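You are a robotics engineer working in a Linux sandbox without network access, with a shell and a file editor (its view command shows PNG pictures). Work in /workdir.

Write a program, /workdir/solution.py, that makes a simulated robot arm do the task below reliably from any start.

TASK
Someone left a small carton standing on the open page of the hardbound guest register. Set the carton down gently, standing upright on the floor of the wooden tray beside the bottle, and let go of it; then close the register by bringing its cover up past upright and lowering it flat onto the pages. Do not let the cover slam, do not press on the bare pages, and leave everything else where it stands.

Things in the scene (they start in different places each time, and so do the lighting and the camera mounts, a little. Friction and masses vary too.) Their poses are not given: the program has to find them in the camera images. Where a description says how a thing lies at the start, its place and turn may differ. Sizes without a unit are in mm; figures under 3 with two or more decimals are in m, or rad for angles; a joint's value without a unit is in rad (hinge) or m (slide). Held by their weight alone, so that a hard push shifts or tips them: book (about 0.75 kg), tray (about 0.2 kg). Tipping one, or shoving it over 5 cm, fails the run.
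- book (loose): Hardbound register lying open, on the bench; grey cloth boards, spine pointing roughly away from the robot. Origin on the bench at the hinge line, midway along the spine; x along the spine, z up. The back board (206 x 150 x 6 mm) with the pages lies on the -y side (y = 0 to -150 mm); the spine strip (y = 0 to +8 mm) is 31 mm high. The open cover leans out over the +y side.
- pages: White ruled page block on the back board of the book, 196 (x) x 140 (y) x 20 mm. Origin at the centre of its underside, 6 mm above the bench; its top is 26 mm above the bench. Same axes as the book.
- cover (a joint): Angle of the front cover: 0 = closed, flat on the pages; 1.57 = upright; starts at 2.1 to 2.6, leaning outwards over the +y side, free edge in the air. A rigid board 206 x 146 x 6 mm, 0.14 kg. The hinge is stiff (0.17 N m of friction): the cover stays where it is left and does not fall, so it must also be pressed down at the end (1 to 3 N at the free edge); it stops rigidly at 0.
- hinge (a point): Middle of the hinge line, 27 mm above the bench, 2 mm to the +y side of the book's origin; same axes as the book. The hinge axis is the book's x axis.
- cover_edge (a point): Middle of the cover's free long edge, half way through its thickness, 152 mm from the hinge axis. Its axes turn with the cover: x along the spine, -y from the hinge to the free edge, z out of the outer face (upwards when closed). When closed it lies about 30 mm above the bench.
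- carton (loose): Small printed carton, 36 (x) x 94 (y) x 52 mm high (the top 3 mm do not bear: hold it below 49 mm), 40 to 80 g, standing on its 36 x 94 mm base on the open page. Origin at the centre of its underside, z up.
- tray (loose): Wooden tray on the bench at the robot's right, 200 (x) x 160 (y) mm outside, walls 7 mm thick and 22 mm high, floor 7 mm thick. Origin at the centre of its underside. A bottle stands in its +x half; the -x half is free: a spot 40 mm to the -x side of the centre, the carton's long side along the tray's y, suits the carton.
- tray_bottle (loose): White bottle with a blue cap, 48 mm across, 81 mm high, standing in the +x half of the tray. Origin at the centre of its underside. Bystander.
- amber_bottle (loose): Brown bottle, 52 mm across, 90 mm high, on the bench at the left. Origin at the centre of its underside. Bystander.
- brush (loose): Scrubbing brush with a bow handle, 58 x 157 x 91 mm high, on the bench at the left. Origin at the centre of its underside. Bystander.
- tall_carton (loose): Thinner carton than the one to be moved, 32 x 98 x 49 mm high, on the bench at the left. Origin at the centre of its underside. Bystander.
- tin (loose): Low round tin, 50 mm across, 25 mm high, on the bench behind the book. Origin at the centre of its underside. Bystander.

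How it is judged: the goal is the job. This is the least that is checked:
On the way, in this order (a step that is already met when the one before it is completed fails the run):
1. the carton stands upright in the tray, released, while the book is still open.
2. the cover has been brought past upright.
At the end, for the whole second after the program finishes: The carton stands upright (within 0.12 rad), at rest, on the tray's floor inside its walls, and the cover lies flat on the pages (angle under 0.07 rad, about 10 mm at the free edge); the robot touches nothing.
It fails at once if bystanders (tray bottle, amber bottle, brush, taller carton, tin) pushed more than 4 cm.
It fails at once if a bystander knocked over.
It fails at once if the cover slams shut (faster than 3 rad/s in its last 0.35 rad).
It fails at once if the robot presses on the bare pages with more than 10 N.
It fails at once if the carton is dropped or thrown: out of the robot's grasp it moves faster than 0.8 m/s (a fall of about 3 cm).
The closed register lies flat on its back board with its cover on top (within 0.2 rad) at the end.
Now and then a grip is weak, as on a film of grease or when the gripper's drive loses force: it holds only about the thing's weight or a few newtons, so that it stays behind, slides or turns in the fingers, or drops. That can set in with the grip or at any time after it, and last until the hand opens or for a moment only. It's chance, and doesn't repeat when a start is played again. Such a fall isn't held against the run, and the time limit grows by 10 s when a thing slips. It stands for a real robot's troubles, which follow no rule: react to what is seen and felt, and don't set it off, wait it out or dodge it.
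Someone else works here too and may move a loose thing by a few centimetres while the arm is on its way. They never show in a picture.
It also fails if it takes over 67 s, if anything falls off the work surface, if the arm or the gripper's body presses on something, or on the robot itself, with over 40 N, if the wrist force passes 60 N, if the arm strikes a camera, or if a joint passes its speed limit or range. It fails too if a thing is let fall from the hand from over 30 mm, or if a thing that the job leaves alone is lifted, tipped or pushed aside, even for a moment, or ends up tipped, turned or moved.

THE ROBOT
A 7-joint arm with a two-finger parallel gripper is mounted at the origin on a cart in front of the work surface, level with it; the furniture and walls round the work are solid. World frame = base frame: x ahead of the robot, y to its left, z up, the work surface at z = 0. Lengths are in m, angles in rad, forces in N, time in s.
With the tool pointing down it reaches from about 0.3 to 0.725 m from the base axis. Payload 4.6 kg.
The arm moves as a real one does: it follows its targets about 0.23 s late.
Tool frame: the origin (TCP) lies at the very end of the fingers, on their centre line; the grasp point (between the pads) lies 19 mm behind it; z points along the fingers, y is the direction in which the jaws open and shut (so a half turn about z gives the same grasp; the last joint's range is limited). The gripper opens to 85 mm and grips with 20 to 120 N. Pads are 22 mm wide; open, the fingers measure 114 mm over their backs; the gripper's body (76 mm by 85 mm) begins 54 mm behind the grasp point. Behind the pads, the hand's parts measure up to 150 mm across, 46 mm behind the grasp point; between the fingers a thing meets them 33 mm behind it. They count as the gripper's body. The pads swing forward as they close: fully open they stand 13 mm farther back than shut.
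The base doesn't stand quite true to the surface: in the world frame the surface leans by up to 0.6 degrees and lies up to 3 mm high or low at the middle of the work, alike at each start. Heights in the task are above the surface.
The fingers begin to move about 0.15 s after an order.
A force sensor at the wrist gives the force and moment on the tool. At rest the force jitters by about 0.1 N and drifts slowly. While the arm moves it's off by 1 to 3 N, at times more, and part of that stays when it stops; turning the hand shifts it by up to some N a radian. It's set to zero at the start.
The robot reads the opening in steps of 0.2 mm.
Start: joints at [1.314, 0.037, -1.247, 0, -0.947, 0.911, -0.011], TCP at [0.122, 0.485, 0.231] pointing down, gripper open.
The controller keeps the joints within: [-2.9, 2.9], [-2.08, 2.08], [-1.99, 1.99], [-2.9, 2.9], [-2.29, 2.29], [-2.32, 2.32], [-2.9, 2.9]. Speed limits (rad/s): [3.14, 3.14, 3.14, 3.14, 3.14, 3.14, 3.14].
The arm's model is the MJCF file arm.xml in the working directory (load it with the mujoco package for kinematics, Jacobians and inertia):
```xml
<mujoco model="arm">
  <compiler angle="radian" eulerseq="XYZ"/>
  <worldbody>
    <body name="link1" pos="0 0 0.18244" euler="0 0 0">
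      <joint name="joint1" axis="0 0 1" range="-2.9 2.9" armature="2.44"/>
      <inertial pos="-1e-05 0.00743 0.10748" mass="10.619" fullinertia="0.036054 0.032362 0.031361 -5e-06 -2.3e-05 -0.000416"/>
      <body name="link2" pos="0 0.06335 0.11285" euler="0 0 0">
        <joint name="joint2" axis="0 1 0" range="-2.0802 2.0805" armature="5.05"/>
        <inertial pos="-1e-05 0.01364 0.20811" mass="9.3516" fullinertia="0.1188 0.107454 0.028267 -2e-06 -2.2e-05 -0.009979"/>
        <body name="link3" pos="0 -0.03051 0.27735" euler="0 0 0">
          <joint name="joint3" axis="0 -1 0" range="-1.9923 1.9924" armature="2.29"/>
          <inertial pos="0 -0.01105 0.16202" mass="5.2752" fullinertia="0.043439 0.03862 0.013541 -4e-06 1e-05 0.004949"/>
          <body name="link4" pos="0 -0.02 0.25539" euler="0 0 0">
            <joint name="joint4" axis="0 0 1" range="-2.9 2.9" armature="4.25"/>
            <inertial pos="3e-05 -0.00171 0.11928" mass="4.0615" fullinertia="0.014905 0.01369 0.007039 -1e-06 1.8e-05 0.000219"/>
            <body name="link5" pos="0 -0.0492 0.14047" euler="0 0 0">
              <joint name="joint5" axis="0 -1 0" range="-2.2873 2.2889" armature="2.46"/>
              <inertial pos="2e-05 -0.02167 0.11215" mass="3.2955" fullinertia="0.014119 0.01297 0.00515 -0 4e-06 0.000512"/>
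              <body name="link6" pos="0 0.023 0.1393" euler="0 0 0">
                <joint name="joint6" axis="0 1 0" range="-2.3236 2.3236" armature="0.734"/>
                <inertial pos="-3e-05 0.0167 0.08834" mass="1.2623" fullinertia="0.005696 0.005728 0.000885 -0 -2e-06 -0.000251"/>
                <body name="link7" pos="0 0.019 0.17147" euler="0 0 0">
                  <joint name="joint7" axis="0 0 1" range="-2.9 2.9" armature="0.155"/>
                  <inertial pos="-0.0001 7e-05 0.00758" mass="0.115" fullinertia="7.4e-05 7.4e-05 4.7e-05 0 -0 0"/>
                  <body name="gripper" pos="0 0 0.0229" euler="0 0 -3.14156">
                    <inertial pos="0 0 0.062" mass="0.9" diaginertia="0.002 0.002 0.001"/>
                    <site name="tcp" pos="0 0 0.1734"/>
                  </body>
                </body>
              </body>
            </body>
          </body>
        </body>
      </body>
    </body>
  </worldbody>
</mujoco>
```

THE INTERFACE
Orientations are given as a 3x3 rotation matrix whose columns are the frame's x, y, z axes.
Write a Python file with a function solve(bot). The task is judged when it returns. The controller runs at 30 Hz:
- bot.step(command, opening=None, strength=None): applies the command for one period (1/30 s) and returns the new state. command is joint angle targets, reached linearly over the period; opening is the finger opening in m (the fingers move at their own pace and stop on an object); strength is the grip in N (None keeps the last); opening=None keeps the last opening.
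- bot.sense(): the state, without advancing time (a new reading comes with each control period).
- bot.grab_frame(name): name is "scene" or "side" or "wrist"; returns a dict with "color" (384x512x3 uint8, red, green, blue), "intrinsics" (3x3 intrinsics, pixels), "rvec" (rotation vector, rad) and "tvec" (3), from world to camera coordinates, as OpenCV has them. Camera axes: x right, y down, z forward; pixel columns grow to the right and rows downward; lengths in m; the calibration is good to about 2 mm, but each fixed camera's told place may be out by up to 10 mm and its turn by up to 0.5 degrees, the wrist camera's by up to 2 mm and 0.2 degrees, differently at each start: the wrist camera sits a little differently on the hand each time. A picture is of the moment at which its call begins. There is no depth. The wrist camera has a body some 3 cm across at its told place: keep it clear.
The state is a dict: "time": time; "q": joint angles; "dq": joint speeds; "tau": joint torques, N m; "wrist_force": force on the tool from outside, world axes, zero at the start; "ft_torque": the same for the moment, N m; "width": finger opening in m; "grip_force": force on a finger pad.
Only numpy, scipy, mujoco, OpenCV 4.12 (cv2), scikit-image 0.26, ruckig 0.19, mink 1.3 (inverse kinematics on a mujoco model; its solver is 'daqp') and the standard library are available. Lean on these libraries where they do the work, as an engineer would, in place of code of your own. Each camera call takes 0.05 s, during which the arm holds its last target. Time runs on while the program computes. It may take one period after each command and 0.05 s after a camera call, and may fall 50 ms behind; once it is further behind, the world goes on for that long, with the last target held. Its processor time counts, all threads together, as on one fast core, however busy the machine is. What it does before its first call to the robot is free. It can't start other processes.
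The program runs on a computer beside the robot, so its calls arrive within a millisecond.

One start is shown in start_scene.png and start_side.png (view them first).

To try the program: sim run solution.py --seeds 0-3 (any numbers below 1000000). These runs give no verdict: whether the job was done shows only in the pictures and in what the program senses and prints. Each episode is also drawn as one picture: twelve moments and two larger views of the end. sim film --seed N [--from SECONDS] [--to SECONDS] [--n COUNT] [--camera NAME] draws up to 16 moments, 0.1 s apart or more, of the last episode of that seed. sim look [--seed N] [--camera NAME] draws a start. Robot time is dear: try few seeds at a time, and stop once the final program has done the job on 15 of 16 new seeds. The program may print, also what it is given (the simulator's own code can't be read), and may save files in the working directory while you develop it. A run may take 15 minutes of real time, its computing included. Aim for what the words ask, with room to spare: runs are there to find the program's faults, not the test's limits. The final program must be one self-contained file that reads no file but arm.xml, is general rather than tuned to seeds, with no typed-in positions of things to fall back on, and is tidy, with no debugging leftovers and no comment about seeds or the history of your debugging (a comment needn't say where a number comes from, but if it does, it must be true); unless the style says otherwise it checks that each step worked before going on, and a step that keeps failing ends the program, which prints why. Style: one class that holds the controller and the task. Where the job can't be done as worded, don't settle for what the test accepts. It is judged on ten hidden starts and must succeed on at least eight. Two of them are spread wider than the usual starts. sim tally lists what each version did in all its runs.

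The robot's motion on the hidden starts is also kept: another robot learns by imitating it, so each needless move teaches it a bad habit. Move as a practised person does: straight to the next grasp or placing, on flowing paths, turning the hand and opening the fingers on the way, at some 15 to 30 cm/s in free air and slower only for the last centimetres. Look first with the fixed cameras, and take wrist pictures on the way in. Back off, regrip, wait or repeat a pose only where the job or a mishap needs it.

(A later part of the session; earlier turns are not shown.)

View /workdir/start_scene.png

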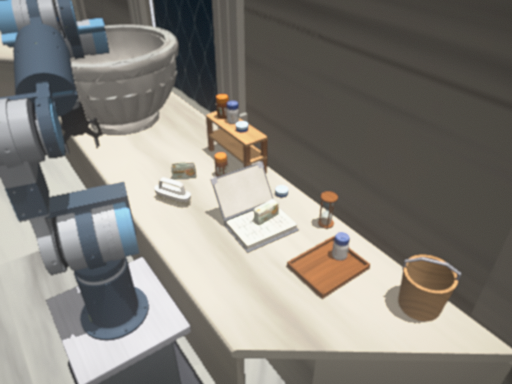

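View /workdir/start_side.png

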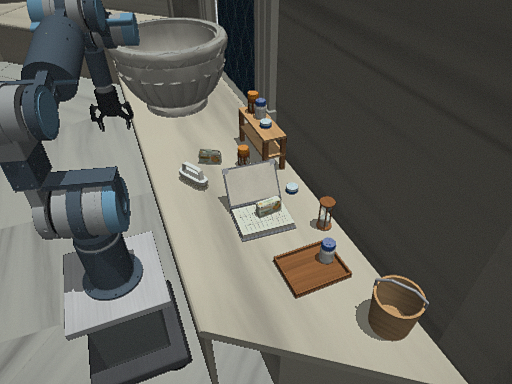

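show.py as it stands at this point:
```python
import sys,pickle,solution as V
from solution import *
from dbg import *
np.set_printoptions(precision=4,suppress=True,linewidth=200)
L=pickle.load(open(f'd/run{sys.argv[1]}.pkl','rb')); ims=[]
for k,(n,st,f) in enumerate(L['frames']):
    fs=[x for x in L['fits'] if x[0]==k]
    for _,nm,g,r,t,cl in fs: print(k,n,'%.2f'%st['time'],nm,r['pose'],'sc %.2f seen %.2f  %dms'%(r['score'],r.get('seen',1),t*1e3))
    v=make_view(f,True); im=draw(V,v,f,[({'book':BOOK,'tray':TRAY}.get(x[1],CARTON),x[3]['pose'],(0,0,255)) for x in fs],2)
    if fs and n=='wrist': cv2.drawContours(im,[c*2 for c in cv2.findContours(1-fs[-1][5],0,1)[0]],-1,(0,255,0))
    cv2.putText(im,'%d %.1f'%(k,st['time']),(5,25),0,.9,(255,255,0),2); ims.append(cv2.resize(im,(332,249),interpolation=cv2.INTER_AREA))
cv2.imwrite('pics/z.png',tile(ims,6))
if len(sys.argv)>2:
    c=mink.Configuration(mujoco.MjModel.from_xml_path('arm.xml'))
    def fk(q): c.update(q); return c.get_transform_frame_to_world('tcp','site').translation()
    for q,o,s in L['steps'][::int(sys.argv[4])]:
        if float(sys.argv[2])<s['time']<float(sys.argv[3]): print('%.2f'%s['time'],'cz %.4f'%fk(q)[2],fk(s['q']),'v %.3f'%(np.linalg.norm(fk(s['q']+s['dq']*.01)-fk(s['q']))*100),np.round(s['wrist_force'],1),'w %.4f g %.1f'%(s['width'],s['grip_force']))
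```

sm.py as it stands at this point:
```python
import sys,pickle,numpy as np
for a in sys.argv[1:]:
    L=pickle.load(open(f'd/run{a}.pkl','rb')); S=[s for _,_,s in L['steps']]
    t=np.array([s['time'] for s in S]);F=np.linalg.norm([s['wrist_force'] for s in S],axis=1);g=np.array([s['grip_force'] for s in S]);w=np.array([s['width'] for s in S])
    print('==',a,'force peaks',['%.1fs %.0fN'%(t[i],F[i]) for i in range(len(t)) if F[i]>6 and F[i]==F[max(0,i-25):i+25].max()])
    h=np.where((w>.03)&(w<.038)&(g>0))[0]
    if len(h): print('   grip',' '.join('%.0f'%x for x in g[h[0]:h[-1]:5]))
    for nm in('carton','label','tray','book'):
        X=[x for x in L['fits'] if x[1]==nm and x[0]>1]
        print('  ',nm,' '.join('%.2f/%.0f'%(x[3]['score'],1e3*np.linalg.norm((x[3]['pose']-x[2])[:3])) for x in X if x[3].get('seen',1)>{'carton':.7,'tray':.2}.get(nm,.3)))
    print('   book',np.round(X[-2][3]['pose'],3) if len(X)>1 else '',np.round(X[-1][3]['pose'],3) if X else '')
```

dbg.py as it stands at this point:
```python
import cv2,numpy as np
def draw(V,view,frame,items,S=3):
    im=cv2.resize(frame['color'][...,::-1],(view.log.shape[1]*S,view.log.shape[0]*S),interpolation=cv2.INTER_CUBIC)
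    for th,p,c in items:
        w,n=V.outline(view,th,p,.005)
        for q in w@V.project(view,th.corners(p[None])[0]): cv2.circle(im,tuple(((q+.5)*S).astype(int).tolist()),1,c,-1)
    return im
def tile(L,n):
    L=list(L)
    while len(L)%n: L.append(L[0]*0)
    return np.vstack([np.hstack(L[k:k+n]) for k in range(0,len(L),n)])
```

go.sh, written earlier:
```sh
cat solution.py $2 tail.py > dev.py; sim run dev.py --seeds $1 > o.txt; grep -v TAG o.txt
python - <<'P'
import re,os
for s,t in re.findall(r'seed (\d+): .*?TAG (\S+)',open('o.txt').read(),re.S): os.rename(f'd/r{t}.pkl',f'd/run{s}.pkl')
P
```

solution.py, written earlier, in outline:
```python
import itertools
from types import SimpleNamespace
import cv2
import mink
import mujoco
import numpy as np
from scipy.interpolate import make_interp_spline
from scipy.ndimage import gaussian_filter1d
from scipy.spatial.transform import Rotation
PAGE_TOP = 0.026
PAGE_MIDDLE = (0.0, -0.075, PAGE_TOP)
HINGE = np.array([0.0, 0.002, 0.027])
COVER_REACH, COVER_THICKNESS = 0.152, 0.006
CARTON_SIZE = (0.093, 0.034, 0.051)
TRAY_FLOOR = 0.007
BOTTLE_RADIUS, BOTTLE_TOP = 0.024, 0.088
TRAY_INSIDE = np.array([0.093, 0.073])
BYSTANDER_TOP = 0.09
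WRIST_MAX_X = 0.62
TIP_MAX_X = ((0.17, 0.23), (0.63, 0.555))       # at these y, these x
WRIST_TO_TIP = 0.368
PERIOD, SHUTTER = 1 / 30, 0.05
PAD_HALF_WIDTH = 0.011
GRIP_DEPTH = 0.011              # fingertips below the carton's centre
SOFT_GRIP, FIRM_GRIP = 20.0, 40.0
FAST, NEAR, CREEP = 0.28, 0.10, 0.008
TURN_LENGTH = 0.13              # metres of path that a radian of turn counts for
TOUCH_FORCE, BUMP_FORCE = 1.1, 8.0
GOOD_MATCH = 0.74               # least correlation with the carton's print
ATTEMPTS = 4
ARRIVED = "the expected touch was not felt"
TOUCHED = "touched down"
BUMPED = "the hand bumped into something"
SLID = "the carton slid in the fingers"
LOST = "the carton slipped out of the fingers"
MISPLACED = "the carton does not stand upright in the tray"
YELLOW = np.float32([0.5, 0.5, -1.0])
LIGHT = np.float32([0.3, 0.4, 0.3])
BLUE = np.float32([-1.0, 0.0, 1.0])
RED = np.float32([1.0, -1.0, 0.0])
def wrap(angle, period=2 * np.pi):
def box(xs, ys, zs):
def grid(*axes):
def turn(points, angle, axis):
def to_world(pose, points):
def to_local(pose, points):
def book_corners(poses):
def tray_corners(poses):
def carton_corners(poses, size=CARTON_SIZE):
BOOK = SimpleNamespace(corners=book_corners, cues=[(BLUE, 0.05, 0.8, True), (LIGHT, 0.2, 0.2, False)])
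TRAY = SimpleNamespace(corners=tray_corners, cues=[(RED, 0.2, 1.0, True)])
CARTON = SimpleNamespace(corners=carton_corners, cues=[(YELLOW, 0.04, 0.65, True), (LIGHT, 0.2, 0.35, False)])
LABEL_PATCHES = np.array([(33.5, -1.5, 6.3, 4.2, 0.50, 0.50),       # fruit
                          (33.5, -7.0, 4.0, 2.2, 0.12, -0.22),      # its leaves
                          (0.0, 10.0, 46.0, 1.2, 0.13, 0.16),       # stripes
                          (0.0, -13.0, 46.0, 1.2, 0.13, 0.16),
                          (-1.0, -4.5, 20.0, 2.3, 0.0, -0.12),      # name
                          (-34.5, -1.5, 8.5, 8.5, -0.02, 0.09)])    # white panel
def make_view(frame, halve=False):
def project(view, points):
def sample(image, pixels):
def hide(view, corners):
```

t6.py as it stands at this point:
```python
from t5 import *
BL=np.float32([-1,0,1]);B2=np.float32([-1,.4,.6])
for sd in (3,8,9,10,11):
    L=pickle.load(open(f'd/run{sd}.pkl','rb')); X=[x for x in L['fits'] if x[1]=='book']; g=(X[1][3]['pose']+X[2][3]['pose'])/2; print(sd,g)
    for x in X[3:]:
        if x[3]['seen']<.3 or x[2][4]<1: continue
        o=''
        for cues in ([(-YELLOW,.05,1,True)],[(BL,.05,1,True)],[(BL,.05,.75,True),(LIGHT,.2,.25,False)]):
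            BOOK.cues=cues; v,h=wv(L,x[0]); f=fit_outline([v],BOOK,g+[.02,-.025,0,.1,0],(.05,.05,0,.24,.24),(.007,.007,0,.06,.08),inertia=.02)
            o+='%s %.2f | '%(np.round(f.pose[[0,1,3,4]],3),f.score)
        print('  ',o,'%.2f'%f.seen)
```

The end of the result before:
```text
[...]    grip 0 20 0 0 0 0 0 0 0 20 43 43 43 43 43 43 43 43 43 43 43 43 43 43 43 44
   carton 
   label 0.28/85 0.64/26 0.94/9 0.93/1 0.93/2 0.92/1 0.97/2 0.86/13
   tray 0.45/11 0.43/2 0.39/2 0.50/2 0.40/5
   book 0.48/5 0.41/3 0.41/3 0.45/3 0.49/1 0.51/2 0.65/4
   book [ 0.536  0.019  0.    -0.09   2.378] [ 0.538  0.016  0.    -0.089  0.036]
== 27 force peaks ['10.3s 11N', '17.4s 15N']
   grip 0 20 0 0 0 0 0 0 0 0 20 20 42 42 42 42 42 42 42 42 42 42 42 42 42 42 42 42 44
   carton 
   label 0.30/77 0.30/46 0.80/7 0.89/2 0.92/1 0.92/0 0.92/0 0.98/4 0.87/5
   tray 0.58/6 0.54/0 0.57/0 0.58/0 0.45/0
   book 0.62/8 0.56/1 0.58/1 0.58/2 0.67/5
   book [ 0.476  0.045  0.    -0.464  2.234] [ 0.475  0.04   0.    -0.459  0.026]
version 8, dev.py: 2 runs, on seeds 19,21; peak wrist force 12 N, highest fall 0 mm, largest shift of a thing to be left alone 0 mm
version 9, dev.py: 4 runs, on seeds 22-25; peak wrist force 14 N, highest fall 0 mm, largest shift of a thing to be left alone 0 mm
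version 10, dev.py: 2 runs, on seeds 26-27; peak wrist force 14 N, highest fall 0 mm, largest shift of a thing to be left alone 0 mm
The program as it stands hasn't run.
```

```bash
cd /workdir; python show.py 24 | cut -c1-110; cp pics/z.png pics/z12.png; python show.py 26 5.4 6.8 1 | tail -40
cat > inj_drop.py <<'E'

_pl=RegisterCloser.place; _st=RegisterCloser.step
def _place(self):
    self._k=getattr(self,'_k',0)+1; self._on=self._k==1; self._p0=self.hand(); self._d=np.random.default_rng(int(self.book[0]*1e5)).uniform(.03,.2); print('drop at',self._d)
    try: return _pl(self)
    finally: self._on=False
def _step(self,p):
    o=self.opening
    if getattr(self,'_on',0) and o==0 and np.linalg.norm((self.hand()-self._p0)[:2])>self._d:
        self._c=getattr(self,'_c',0)+1
        if self._c<7: self.opening=0.038
    _st(self,p); self.opening=o
RegisterCloser.place=_place; RegisterCloser.step=_step
E
bash go.sh 28-31 inj_drop.py; python sm.py 28 29 30 31 | grep -E '==|label'
```

View /workdir/pics/z12.png

```text
1 side 0.05 book [ 0.4334 -0.0315  0.      0.0837  2.585 ] sc 0.45 seen 1.00  164ms
1 side 0.05 book [ 0.4305 -0.0266  0.      0.0867  2.5471] sc 0.53 seen 1.00  15ms
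1 side 0.05 book [ 0.4357 -0.0371  0.      0.0888  2.5497] sc 0.61 seen 1.00  15ms
1 side 0.05 tray [ 0.5106 -0.3114  0.      0.185   0.    ] sc 0.48 seen 1.00  55ms
1 side 0.05 carton [ 0.4364 -0.0874  0.0515  0.3464  0.    ] sc 0.44 seen 0.79  55ms
6 wrist 3.48 label [ 0.4413 -0.0829  0.0515  0.2142  0.    ] sc 0.81 seen 1.00  67ms
7 wrist 3.73 label [ 0.4411 -0.0828  0.0515  0.2122  0.    ] sc 0.78 seen 1.00  34ms
8 wrist 3.98 label [ 0.4405 -0.083   0.0515  0.2065  0.    ] sc 0.80 seen 1.00  31ms
10 wrist 5.38 tray [ 0.4756 -0.3109  0.      0.09    0.    ] sc 0.00 seen 0.00  11ms
11 wrist 5.53 tray [ 0.4756 -0.3109  0.      0.09    0.    ] sc -0.00 seen 0.04  11ms
12 wrist 5.78 tray [ 0.4668 -0.321   0.      0.1802  0.    ] sc 0.47 seen 0.28  12ms
13 wrist 6.03 tray [ 0.4594 -0.3216  0.      0.1698  0.    ] sc 0.40 seen 0.29  8ms
14 wrist 6.28 tray [ 0.5118 -0.3112  0.      0.1771  0.    ] sc 0.55 seen 0.27  11ms
15 wrist 6.53 tray [ 0.5127 -0.311   0.      0.1644  0.    ] sc 0.56 seen 0.30  11ms
16 wrist 6.78 tray [ 0.5126 -0.3113  0.      0.1729  0.    ] sc 0.53 seen 0.30  11ms
17 wrist 7.03 label [ 0.4522 -0.2753  0.0831 -1.0953  0.006 ] sc 0.95 seen 1.00  23ms
17 wrist 7.03 tray [ 0.5128 -0.3108  0.      0.171   0.    ] sc 0.56 seen 0.30  12ms
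18 wrist 7.28 label [ 0.4601 -0.3025  0.0774 -1.2832  0.007 ] sc 0.95 seen 1.00  23ms
18 wrist 7.28 tray [ 0.513  -0.3121  0.      0.1786  0.    ] sc 0.48 seen 0.34  12ms
19 wrist 7.53 label [ 0.4629 -0.3165  0.0617 -1.3746  0.0043] sc 0.95 seen 1.00  23ms
19 wrist 7.53 tray [ 0.5132 -0.3126  0.      0.1709  0.    ] sc 0.56 seen 0.36  8ms
20 wrist 9.55 book [ 0.4695 -0.0255  0.      0.1134  2.5472] sc 0.17 seen 0.09  15ms
21 wrist 9.80 tray [ 0.5143 -0.3121  0.      0.1693  0.    ] sc 0.47 seen 0.90  11ms
21 wrist 9.80 label [ 0.4651 -0.3219  0.0325 -1.3977  0.    ] sc 0.84 seen 1.00  46ms
22 wrist 10.05 book [ 0.4659 -0.0266  0.      0.0941  2.5463] sc 0.44 seen 0.15  11ms
23 wrist 10.30 book [ 0.4566 -0.029   0.      0.0789  2.6218] sc 0.33 seen 0.39  15ms
23 wrist 10.30 book [ 0.4377 -0.0309  0.      0.0793  2.5492] sc 0.45 seen 0.38  47ms
24 wrist 10.55 book [ 0.4376 -0.033   0.      0.0806  2.5459] sc 0.48 seen 0.57  14ms
25 wrist 10.80 book [ 0.4362 -0.0312  0.      0.0769  2.5368] sc 0.32 seen 0.65  15ms
25 wrist 10.80 book [ 0.4362 -0.0311  0.      0.0769  2.5453] sc 0.32 seen 0.65  47ms
26 wrist 11.05 book [ 0.4362 -0.0315  0.      0.0755  2.4484] sc 0.34 seen 0.73  11ms
26 wrist 11.05 book [ 0.4362 -0.0318  0.      0.0741  2.4584] sc 0.33 seen 0.73  43ms
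27 wrist 11.30 book [ 0.4356 -0.0314  0.      0.0755  2.451 ] sc 0.35 seen 0.59  15ms
27 wrist 11.30 book [ 0.4357 -0.0321  0.      0.0764  2.4571] sc 0.35 seen 0.59  43ms
28 wrist 11.55 book [ 0.4354 -0.0328  0.      0.0765  2.4546] sc 0.42 seen 0.61  14ms
29 wrist 17.20 book [ 0.4379 -0.0387  0.      0.0899  0.0299] sc 0.61 seen 0.61  46ms
27 wrist 18.04 book [ 0.5378  0.0164  0.     -0.0893  0.0365] sc 0.65 seen 0.60  48ms
5.41 cz 0.0642 [ 0.5397 -0.0663  0.0468] v 0.061 [-0.3 -0.  -0.3] w 0.0375 g 0.0
5.44 cz 0.0684 [ 0.5397 -0.0663  0.049 ] v 0.072 [-0.9  0.3 -0.2] w 0.0375 g 0.0
5.53 cz 0.0486 [ 0.5397 -0.0669  0.0557] v 0.082 [-0.8  0.4  0.8] w 0.0375 g 0.0
5.56 cz 0.0481 [ 0.5398 -0.0674  0.0579] v 0.044 [-0.9 -0.8  1.9] w 0.0375 g 0.0
5.59 cz 0.0474 [ 0.5399 -0.0676  0.0585] v 0.009 [ 0.5 -0.4  1. ] w 0.0375 g 0.0
5.62 cz 0.0464 [ 0.5397 -0.0675  0.058 ] v 0.023 [-0.6  0.2  0.7] w 0.0375 g 0.1
5.66 cz 0.0454 [ 0.5397 -0.0675  0.0569] v 0.041 [-0.2  0.5  0.6] w 0.0375 g 0.2
5.69 cz 0.0445 [ 0.5398 -0.0675  0.0554] v 0.051 [-0.9 -0.3 -0.1] w 0.0375 g 0.0
5.72 cz 0.0441 [ 0.5398 -0.0674  0.0537] v 0.052 [-1.2 -0.4  0.1] w 0.0375 g 0.0
5.76 cz 0.0438 [ 0.5397 -0.0673  0.052 ] v 0.049 [-0.4 -0.1 -0.4] w 0.0375 g 0.0
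5.79 cz 0.0438 [ 0.5397 -0.0672  0.0504] v 0.043 [ 0.3 -0.1 -0.4] w 0.0375 g 0.0
5.83 cz 0.0438 [ 0.5396 -0.067   0.0491] v 0.037 [ 0.  -0.6 -0.4] w 0.0375 g 0.0
5.86 cz 0.0438 [ 0.5396 -0.0669  0.048 ] v 0.031 [-0.2 -0.2 -0. ] w 0.0375 g 0.0
5.89 cz 0.0438 [ 0.5396 -0.0668  0.0471] v 0.024 [-0.6 -0.   0.1] w 0.0375 g 0.0
5.92 cz 0.0438 [ 0.5396 -0.0667  0.0464] v 0.018 [-0.6  0.2 -0.3] w 0.0389 g 0.0
5.96 cz 0.0438 [ 0.5396 -0.0667  0.0458] v 0.015 [-0.4  0.  -0.2] w 0.0434 g 0.0
5.99 cz 0.0433 [ 0.5396 -0.0666  0.0454] v 0.012 [-0.5 -0.1 -0.1] w 0.0482 g 0.0
6.03 cz 0.0423 [ 0.5397 -0.0665  0.045 ] v 0.010 [-0.2  0.1 -0. ] w 0.0528 g 0.0
6.06 cz 0.0413 [ 0.5397 -0.0665  0.0447] v 0.010 [-0.6 -0.2 -0. ] w 0.0540 g 0.0
6.09 cz 0.0408 [ 0.5398 -0.0665  0.0443] v 0.012 [-0.6 -0.1 -0.3] w 0.0540 g 0.0
6.12 cz 0.0405 [ 0.5398 -0.0664  0.0439] v 0.015 [-0.6  0.1 -0.2] w 0.0554 g 0.0
6.16 cz 0.0408 [ 0.5398 -0.0664  0.0434] v 0.015 [-0.2 -0.3 -0.2] w 0.0599 g 0.0
6.19 cz 0.0410 [ 0.5398 -0.0664  0.0429] v 0.015 [-0.3  0.   0. ] w 0.0645 g 0.0
6.22 cz 0.0413 [ 0.5398 -0.0664  0.0424] v 0.012 [-0.3  0.2 -0.1] w 0.0690 g 0.0
6.26 cz 0.0416 [ 0.5398 -0.0664  0.0421] v 0.008 [-0.2  0.4  0.1] w 0.0700 g 0.0
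6.29 cz 0.0418 [ 0.5398 -0.0664  0.0419] v 0.006 [-0.4 -0.  -0. ] w 0.0686 g 0.0
6.33 cz 0.0421 [ 0.5398 -0.0664  0.0417] v 0.003 [-0.3 -0.1  0.1] w 0.0642 g 0.0
6.36 cz 0.0424 [ 0.5398 -0.0664  0.0417] v 0.000 [-0.2  0.1  0.3] w 0.0594 g 0.0
6.39 cz 0.0426 [ 0.5398 -0.0664  0.0417] v 0.001 [-0.1  0.   0.2] w 0.0544 g 0.0
6.42 cz 0.0429 [ 0.5398 -0.0664  0.0417] v 0.000 [-0.3  0.1 -0.1] w 0.0495 g 0.0
6.46 cz 0.0432 [ 0.5398 -0.0664  0.0417] v 0.000 [0.  0.2 0. ] w 0.0444 g 0.0
6.49 cz 0.0434 [ 0.5398 -0.0664  0.0417] v 0.001 [-0.3  0.  -0.1] w 0.0394 g 0.0
6.53 cz 0.0437 [ 0.5398 -0.0664  0.0418] v 0.005 [-4.8 -1.  12.7] w 0.0355 g 19.9
6.61 cz 0.0443 [ 0.5398 -0.0664  0.0418] v 0.002 [-0.4  0.2 -0.6] w 0.0355 g 20.0
6.64 cz 0.0453 [ 0.5398 -0.0664  0.042 ] v 0.006 [-0.2 -0.1 -0.7] w 0.0355 g 20.0
6.67 cz 0.0472 [ 0.5398 -0.0664  0.0422] v 0.010 [-0.3  0.2 -0.8] w 0.0355 g 20.0
6.71 cz 0.0499 [ 0.5399 -0.0664  0.0426] v 0.016 [-0.2 -0.  -1. ] w 0.0355 g 20.0
6.74 cz 0.0534 [ 0.5399 -0.0664  0.0433] v 0.023 [-0.5  0.2 -0.9] w 0.0355 g 20.0
6.78 cz 0.0576 [ 0.5398 -0.0664  0.0442] v 0.033 [-0.4  0.1 -1. ] w 0.0355 g 20.0
seed 28: ran (23.93 s, 0.87 s of it while the program computed)
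  peaks (forces smoothed over 0.04 s; joint_speed as a share of its limit): {'wrist_N': 23.67, 'joint_speed': 0.32}
  printed:
    drop at 0.09466826671258911
    Recovering: the carton slipped out of the fingers
    drop at 0.09466826671258911
    Done: the carton stands in the tray and the register is closed.
seed 29: stopped at 7.83 s: the force at the wrist passed 60 N (7.83 s, 0.33 s of it while the program computed)
  peaks (forces smoothed over 0.04 s; joint_speed as a share of its limit): {'wrist_N': 66.33, 'joint_speed': 0.23}
  printed:
    drop at 0.1589538091535425
    Recovering: the hand bumped into something
    Recovering: the hand bumped into something
seed 30: ran (23.67 s, 0.97 s of it while the program computed)
  peaks (forces smoothed over 0.04 s; joint_speed as a share of its limit): {'wrist_N': 12.3, 'joint_speed': 0.37}
  printed:
    drop at 0.0735065002627073
    Recovering: the carton slipped out of the fingers
    drop at 0.0735065002627073
    Done: the carton stands in the tray and the register is closed.
seed 31: ran (11.92 s, 0.32 s of it while the program computed)
  peaks (forces smoothed over 0.04 s; joint_speed as a share of its limit): {'wrist_N': 59.48, 'joint_speed': 0.26}
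  printed:
    drop at 0.08029164773067149
    Recovering: the hand bumped into something
    Recovering: the hand bumped into something
    Recovering: the hand bumped into something
    Recovering: the hand bumped into something
    Stopped: something is in the carton's way
seed 28 drawn, picture: /workdir/pics/film_72_28.png
seed 29 drawn, picture: /workdir/pics/film_72_29.png
seed 30 drawn, picture: /workdir/pics/film_72_30.png
seed 31 drawn, picture: /workdir/pics/film_72_31.png
4 run
== 28 force peaks ['4.9s 8N', '6.5s 30N', '14.3s 7N', '21.9s 12N']
   label 0.60/59 0.86/10 0.86/1 0.89/1 0.91/0 0.91/0 0.79/30 0.79/18 0.93/13 0.93/1 0.93/2 0.92/2 0.90/2 0.91/22
== 29 force peaks ['4.1s 6N', '5.0s 7N', '6.8s 65N', '7.8s 94N']
   label 0.43/35 0.92/13 0.92/2 0.93/2 0.93/2 0.92/1 0.59/10 0.61/8 0.60/8
== 30 force peaks ['4.9s 7N', '6.2s 11N', '14.0s 10N', '21.5s 12N']
   label 0.59/35 0.87/10 0.93/1 0.93/1 0.92/1 0.92/1 0.75/29 0.87/53 0.93/11 0.93/1 0.93/1 0.92/2 0.92/1 0.90/12
== 31 force peaks ['5.1s 7N', '7.0s 13N', '9.6s 66N']
   label 0.59/49 0.85/10 0.84/2 0.85/2 0.89/1 0.90/0 0.64/11 0.78/13 0.82/2 0.80/0 0.82/1 0.82/0 0.76/2 0.79/1 0.77/2 0.75/0 0.79/2 0.77/1
```

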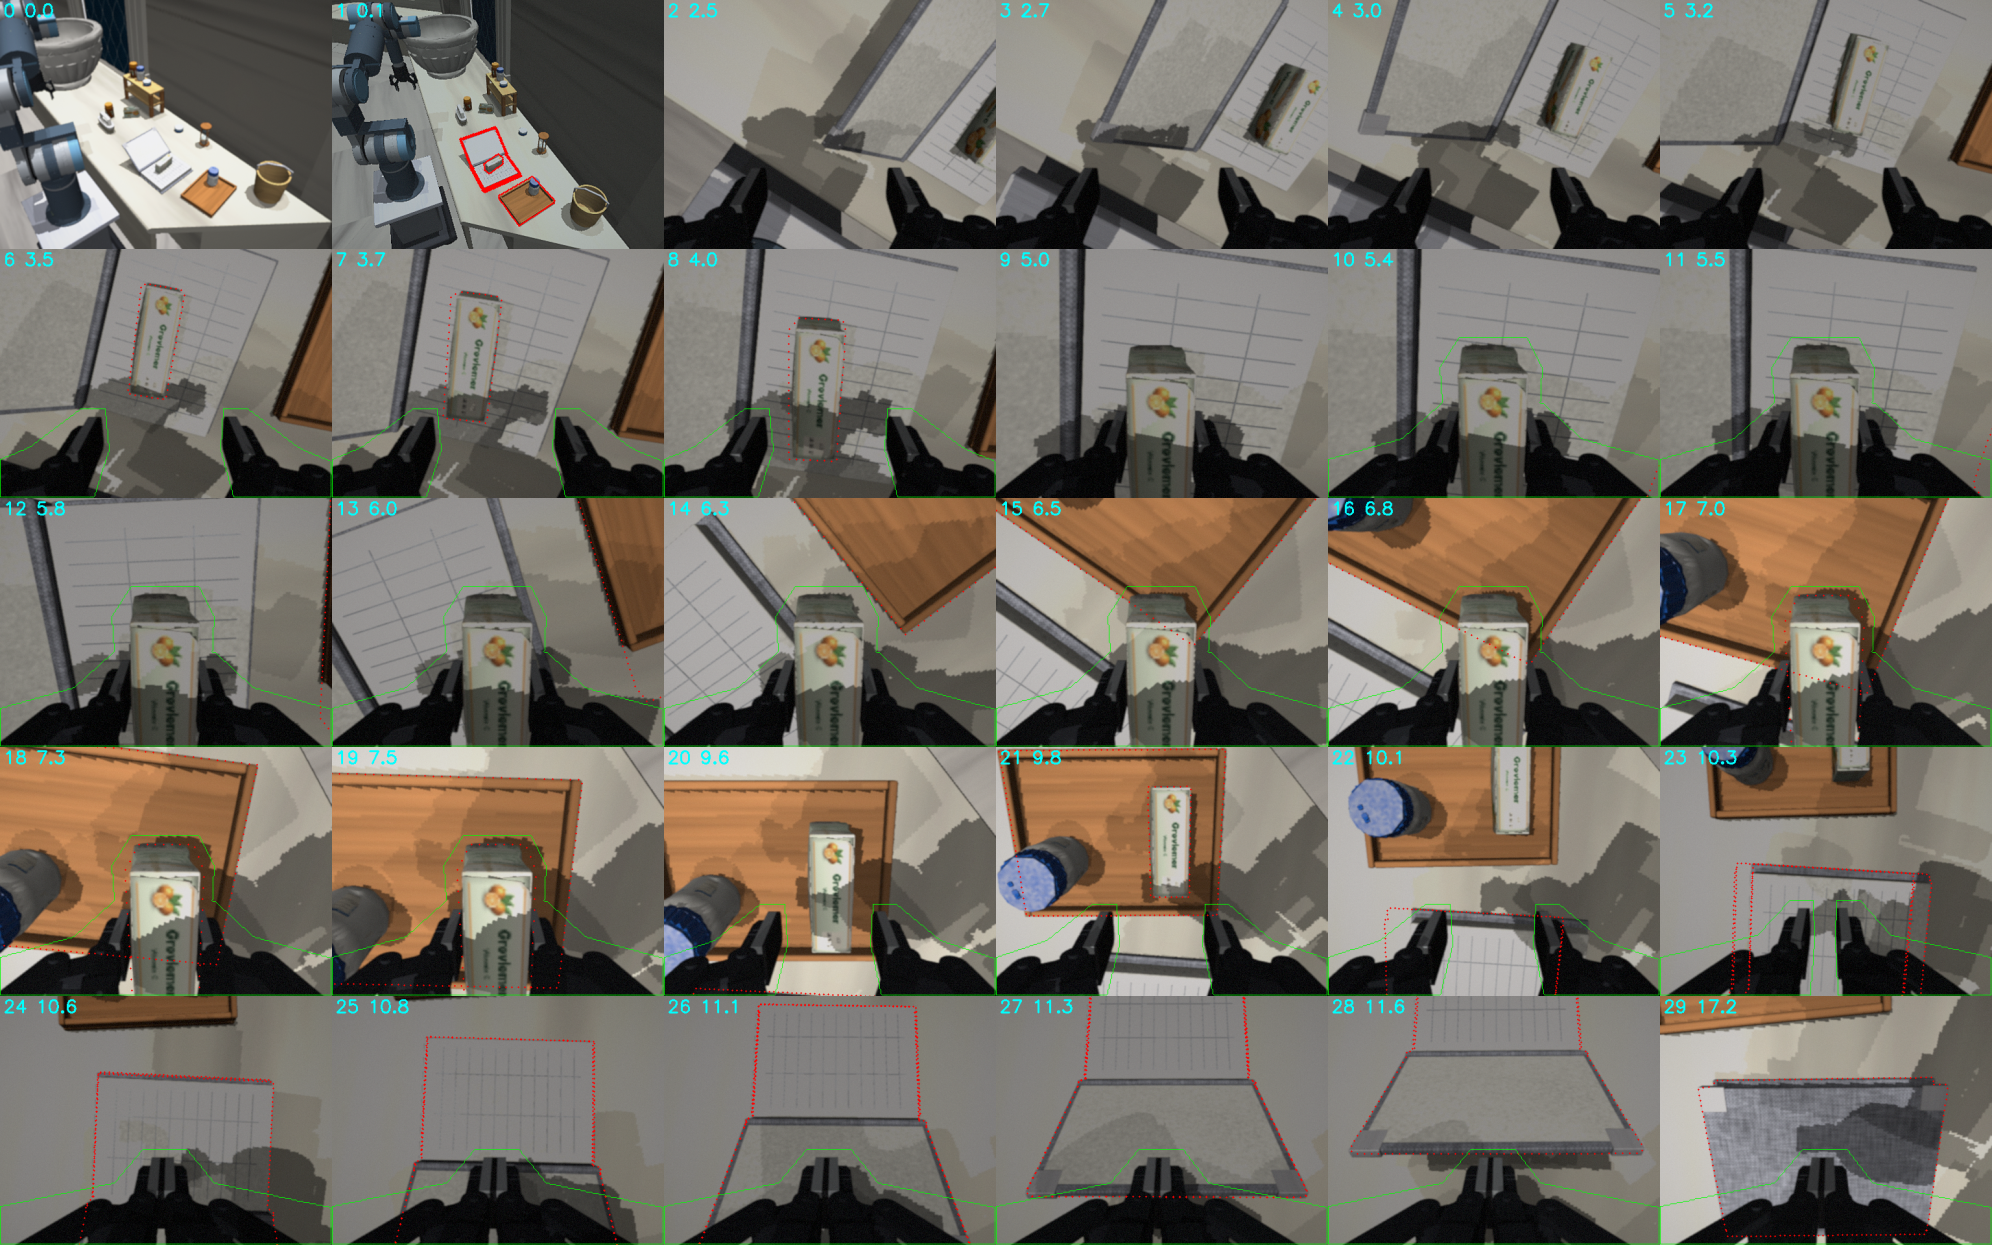

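```bash
cd /workdir; python show.py 29 5.9 7.0 2 | grep -v -e tray -e side | cut -c1-110;  python show.py 31 5.7 7.2 2 | grep -v -e tray -e side | cut -c1-110; python show.py 28 5.8 6.7 1 | grep -v -e tray -e side -e book| cut -c1-110; python - <<'E'
import pickle,solution as V
from solution import *
from dbg import *
L2=[]
for sd,t0 in ((29,5.9),(31,5.7),(28,5.8),(30,5.6)):
    L=pickle.load(open(f'd/run{sd}.pkl','rb'))
    for k in [k for k,x in enumerate(L['frames']) if x[1]['time']>t0][:5]:
        f=L['frames'][k][2]; v=make_view(f,True)
        im=draw(V,v,f,[(CARTON,x[3]['pose'],(0,0,255)) for x in L['fits'] if x[0]==k and x[1]=='label'],2)
        cv2.putText(im,'%d %d %.2f'%(sd,k,L['frames'][k][1]['time']),(5,25),0,.9,(255,255,0),2); L2.append(cv2.resize(im,(384,288)))
cv2.imwrite('pics/z.png',tile(L2,5))
E
```

View /workdir/pics/z.png

```text
2 wrist 2.66 label [ 0.4898 -0.0646  0.0515  3.5237  0.    ] sc 0.43 seen 1.00  92ms
3 wrist 2.91 label [ 0.4778 -0.1089  0.0515  2.5929  0.    ] sc 0.92 seen 1.00  83ms
4 wrist 3.16 label [ 0.4771 -0.1073  0.0515  2.5888  0.    ] sc 0.92 seen 1.00  46ms
5 wrist 3.41 label [ 0.4777 -0.105   0.0515  2.5911  0.    ] sc 0.93 seen 1.00  39ms
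6 wrist 3.66 label [ 0.4777 -0.103   0.0515  2.5977  0.    ] sc 0.93 seen 1.00  39ms
7 wrist 3.91 label [ 0.477  -0.1019  0.0515  2.5998  0.    ] sc 0.92 seen 1.00  47ms
15 wrist 7.04 label [ 0.5281 -0.2764  0.0725 -1.3594  0.8068] sc 0.59 seen 1.00  27ms
16 wrist 7.29 label [ 0.5297 -0.2778  0.0944 -1.3555  0.652 ] sc 0.61 seen 1.00  31ms
17 wrist 7.54 label [ 0.5314 -0.2801  0.0884 -1.3701  0.687 ] sc 0.60 seen 1.00  27ms
5.96 cz 0.0742 [ 0.4986 -0.1626  0.0758] v 0.205 [-1.5 -5.  -0.6] w 0.0353 g 42.6
6.08 cz 0.0732 [ 0.5069 -0.186   0.0755] v 0.208 [-2.6 -4.8 -0.4] w 0.0353 g 42.7
6.14 cz 0.0726 [ 0.511  -0.1988  0.075 ] v 0.199 [-3.3 -4.9 -1.4] w 0.0353 g 42.7
6.21 cz 0.0721 [ 0.5142 -0.2116  0.0745] v 0.198 [-2.6 -5.7 -0.3] w 0.0353 g 42.7
6.33 cz 0.0703 [ 0.519  -0.2341  0.0735] v 0.186 [-3.4 -5.5 -0.9] w 0.0353 g 42.7
6.39 cz 0.0680 [ 0.5214 -0.2456  0.0729] v 0.171 [-2.  -6.2 -1.1] w 0.0353 g 42.7
6.46 cz 0.0647 [ 0.5237 -0.2563  0.0718] v 0.157 [-3.5 -6.  -1.1] w 0.0353 g 42.7
6.58 cz 0.0561 [ 0.5272 -0.272   0.0683] v 0.122 [-3.1 -5.5 -0.2] w 0.0353 g 42.7
6.64 cz 0.0497 [ 0.5287 -0.2786  0.0653] v 0.102 [-3.7 -6.  -0.3] w 0.0376 g 0.0
6.71 cz 0.0430 [ 0.5299 -0.2832  0.0612] v 0.087 [-3.5 -5.4  0. ] w 0.0379 g 0.0
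6.78 cz 0.0595 [ 0.5319 -0.2857  0.0581] v 0.071 [-4.3 16.2 62.5] w 0.0379 g 31.5
6.84 cz 0.0611 [ 0.5324 -0.2872  0.0543] v 0.034 [-4.  -5.3 -1.2] w 0.0379 g 0.0
6.91 cz 0.0657 [ 0.5318 -0.287   0.0545] v 0.022 [-4.1 -4.9 -1.1] w 0.0342 g 39.7
6.97 cz 0.0735 [ 0.5307 -0.2864  0.0566] v 0.050 [-3.9 -5.1 -1.3] w 0.0340 g 39.8
2 wrist 2.75 label [ 0.5445 -0.0659  0.0515  3.6229  0.    ] sc 0.59 seen 1.00  91ms
3 wrist 3.00 label [ 0.5401 -0.1177  0.0515 -0.1046  0.    ] sc 0.85 seen 1.00  86ms
4 wrist 3.25 label [ 0.5392 -0.1163  0.0515 -0.098   0.    ] sc 0.84 seen 1.00  41ms
5 wrist 3.50 label [ 0.5386 -0.1147  0.0515 -0.1117  0.    ] sc 0.85 seen 1.00  39ms
6 wrist 3.75 label [ 0.5384 -0.1138  0.0515 -0.1142  0.    ] sc 0.89 seen 1.00  39ms
7 wrist 4.00 label [ 0.5381 -0.1135  0.0515 -0.1128  0.    ] sc 0.90 seen 1.00  42ms
14 wrist 6.62 label [ 0.4797 -0.2702  0.0735 -1.062  -0.2707] sc 0.64 seen 1.00  31ms
15 wrist 6.87 label [ 0.468  -0.3061  0.0716 -1.3086 -0.2184] sc 0.78 seen 1.00  31ms
16 wrist 7.12 label [ 0.4636 -0.3315  0.0681 -1.4372 -0.1761] sc 0.82 seen 1.00  31ms
17 wrist 7.67 label [ 0.4653 -0.3634  0.0667 -1.4052 -0.1072] sc 0.80 seen 1.00  27ms
18 wrist 7.92 label [ 0.4652 -0.3613  0.0875 -1.4058 -0.1033] sc 0.82 seen 1.00  31ms
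19 wrist 8.17 label [ 0.4674 -0.3756  0.0862 -1.3599 -0.0736] sc 0.82 seen 1.00  27ms
20 wrist 8.88 label [ 0.4685 -0.3869  0.0579 -1.318  -0.0668] sc 0.76 seen 1.00  31ms
21 wrist 9.13 label [ 0.4685 -0.3871  0.0808 -1.3184 -0.0452] sc 0.79 seen 1.00  31ms
22 wrist 9.38 label [ 0.4684 -0.3873  0.0722 -1.3173  0.0052] sc 0.77 seen 1.00  27ms
23 wrist 9.83 label [ 0.4682 -0.3868  0.0586 -1.3167 -0.0004] sc 0.75 seen 1.00  31ms
24 wrist 10.08 label [ 0.4675 -0.387   0.0827 -1.3168  0.0425] sc 0.79 seen 1.00  27ms
25 wrist 10.33 label [ 0.4682 -0.3865  0.0766 -1.3153  0.0183] sc 0.77 seen 1.00  31ms
5.77 cz 0.0762 [ 0.5337 -0.1264  0.0693] v 0.108 [ 1.  -1.8 -0. ] w 0.0353 g 42.5
5.83 cz 0.0766 [ 0.5312 -0.1334  0.0718] v 0.130 [ 0.3 -1.9 -0.1] w 0.0353 g 42.5
5.95 cz 0.0763 [ 0.5256 -0.1501  0.0749] v 0.165 [-1.3 -2.7 -1. ] w 0.0353 g 42.6
6.02 cz 0.0758 [ 0.5222 -0.1609  0.076 ] v 0.179 [-0.2 -2.4 -0.2] w 0.0353 g 42.6
6.08 cz 0.0753 [ 0.5182 -0.1727  0.0766] v 0.194 [ 0.3 -1.1 -1.2] w 0.0353 g 42.6
6.20 cz 0.0745 [ 0.5099 -0.1951  0.0764] v 0.202 [ 0.3 -3.6 -1. ] w 0.0353 g 42.6
6.27 cz 0.0740 [ 0.505  -0.2075  0.0759] v 0.203 [ 0.3 -3.  -1.8] w 0.0353 g 42.6
6.33 cz 0.0735 [ 0.5002 -0.2204  0.0756] v 0.208 [-0.3 -2.9 -0.5] w 0.0353 g 42.6
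6.45 cz 0.0727 [ 0.4917 -0.2436  0.0749] v 0.205 [-1.3 -2.2  0.2] w 0.0379 g 0.0
6.52 cz 0.0722 [ 0.4871 -0.2559  0.0744] v 0.194 [-1.2 -1.3 -0.7] w 0.0379 g 0.7
6.58 cz 0.0718 [ 0.4829 -0.2679  0.074 ] v 0.189 [-2.5 -2.6 -0.7] w 0.0379 g 0.3
6.70 cz 0.0710 [ 0.4761 -0.2884  0.0736] v 0.175 [-1.7  0.8  9. ] w 0.0343 g 37.9
6.77 cz 0.0695 [ 0.4733 -0.299   0.0735] v 0.157 [0.3 0.2 8.9] w 0.0342 g 38.8
6.83 cz 0.0668 [ 0.4708 -0.3085  0.073 ] v 0.139 [-1.3  0.   9.9] w 0.0340 g 39.2
6.95 cz 0.0645 [ 0.4675 -0.3227  0.0707] v 0.110 [-2.1  1.5 12.8] w 0.0340 g 43.8
7.02 cz 0.0651 [ 0.4658 -0.3296  0.069 ] v 0.110 [-1.8  2.5 10.8] w 0.0340 g 45.1
7.08 cz 0.0645 [ 0.4646 -0.3365  0.0681] v 0.101 [-1.9  2.6 11.6] w 0.0340 g 45.5
2 wrist 2.52 label [ 0.4789 -0.0437  0.0515  0.7555  0.    ] sc 0.60 seen 1.00  91ms
3 wrist 2.77 label [ 0.5408 -0.0495  0.0515  0.0293  0.    ] sc 0.86 seen 1.00  83ms
4 wrist 3.02 label [ 0.5406 -0.0486  0.0515  0.0339  0.    ] sc 0.86 seen 1.00  43ms
5 wrist 3.27 label [ 0.5404 -0.0479  0.0515  0.0382  0.    ] sc 0.89 seen 1.00  42ms
6 wrist 3.52 label [ 0.5406 -0.0474  0.0515  0.0353  0.    ] sc 0.91 seen 1.00  50ms
7 wrist 3.77 label [ 0.5404 -0.0475  0.0515  0.036   0.    ] sc 0.91 seen 1.00  39ms
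14 wrist 6.36 label [ 0.5206 -0.2103  0.055  -0.9179 -0.3709] sc 0.79 seen 1.00  29ms
15 wrist 8.01 label [ 0.504  -0.2038  0.0385 -1.6607  0.    ] sc 0.79 seen 1.00  501ms
15 wrist 8.01 label [ 0.5012 -0.2128  0.029  -1.5761 -0.3252] sc 0.93 seen 1.00  180ms
16 wrist 9.00 label [ 0.5018 -0.2131  0.029  -1.5729 -0.3252] sc 0.93 seen 1.00  87ms
17 wrist 9.25 label [ 0.5037 -0.2126  0.029  -1.5647 -0.3252] sc 0.93 seen 1.00  39ms
18 wrist 9.50 label [ 0.5049 -0.2117  0.029  -1.5585 -0.3252] sc 0.92 seen 1.00  43ms
19 wrist 9.75 label [ 0.5053 -0.2099  0.029  -1.561  -0.3252] sc 0.90 seen 1.00  35ms
27 wrist 15.38 label [ 0.5185 -0.332   0.0325 -1.3862  0.    ] sc 0.91 seen 1.00  53ms
5.83 cz 0.0756 [ 0.5329 -0.1098  0.0765] v 0.188 [-1.   0.4  0. ] w 0.0353 g 42.8
5.86 cz 0.0752 [ 0.5319 -0.1161  0.0765] v 0.191 [-2.1 -0.2 -0.4] w 0.0353 g 42.8
5.94 cz 0.0748 [ 0.5298 -0.1325  0.0764] v 0.194 [-1.2 -0.5 -1.1] w 0.0353 g 42.8
5.97 cz 0.0745 [ 0.529  -0.1389  0.0763] v 0.194 [-1.6 -0.7 -0. ] w 0.0353 g 42.8
6.01 cz 0.0743 [ 0.5282 -0.1454  0.0762] v 0.204 [-1.6  0.4 -0.7] w 0.0353 g 42.8
6.04 cz 0.0741 [ 0.5273 -0.1523  0.0761] v 0.211 [-2.   1.  -1.5] w 0.0353 g 42.8
6.08 cz 0.0738 [ 0.5263 -0.1593  0.0759] v 0.216 [-1.4  0.9 -1.4] w 0.0353 g 42.8
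6.11 cz 0.0735 [ 0.5254 -0.1665  0.0757] v 0.218 [-1.7  0.7  0.1] w 0.0353 g 42.8
6.19 cz 0.0731 [ 0.5231 -0.1848  0.0752] v 0.211 [-0.3  0.3  0.8] w 0.0376 g 0.0
6.22 cz 0.0729 [ 0.5222 -0.1916  0.075 ] v 0.202 [-0.9  0.3  1.2] w 0.0379 g 0.0
6.26 cz 0.0727 [ 0.5215 -0.1982  0.0748] v 0.198 [-1.2  0.5  1. ] w 0.0379 g 0.0
6.29 cz 0.0725 [ 0.521  -0.2047  0.0746] v 0.196 [-0.9  0.5  0.9] w 0.0379 g 0.0
6.33 cz 0.0723 [ 0.5206 -0.2111  0.0745] v 0.192 [-0.2  3.9  3.1] w 0.0379 g 1.9
6.36 cz 0.0720 [ 0.5204 -0.2175  0.0744] v 0.191 [-1.7  0.7 -0.1] w 0.0379 g 0.0
6.44 cz 0.0758 [ 0.5204 -0.2335  0.0742] v 0.199 [ 4.8  6.3 24.6] w 0.0345 g 12.8
6.47 cz 0.0780 [ 0.5216 -0.24    0.0753] v 0.193 [ 2.6  7.5 28.8] w 0.0297 g 14.5
6.51 cz 0.0802 [ 0.5218 -0.2459  0.0764] v 0.173 [ 3.2  5.7 21. ] w 0.0248 g 10.2
6.54 cz 0.0824 [ 0.5211 -0.2513  0.077 ] v 0.157 [1.  2.5 9. ] w 0.0198 g 4.0
6.58 cz 0.0825 [ 0.5198 -0.2562  0.0773] v 0.143 [-0.9  0.7  0.7] w 0.0147 g 0.1
6.61 cz 0.0781 [ 0.5189 -0.2598  0.0775] v 0.073 [-2.4 -2.3  0.7] w 0.0097 g 0.0
6.64 cz 0.0770 [ 0.5196 -0.2611  0.0777] v 0.039 [-1.8 -2.1  1.2] w 0.0048 g 0.6
6.67 cz 0.0770 [ 0.5208 -0.2609  0.0777] v 0.030 [ 0.  -0.4  0.4] w 0.0007 g 0.1
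```

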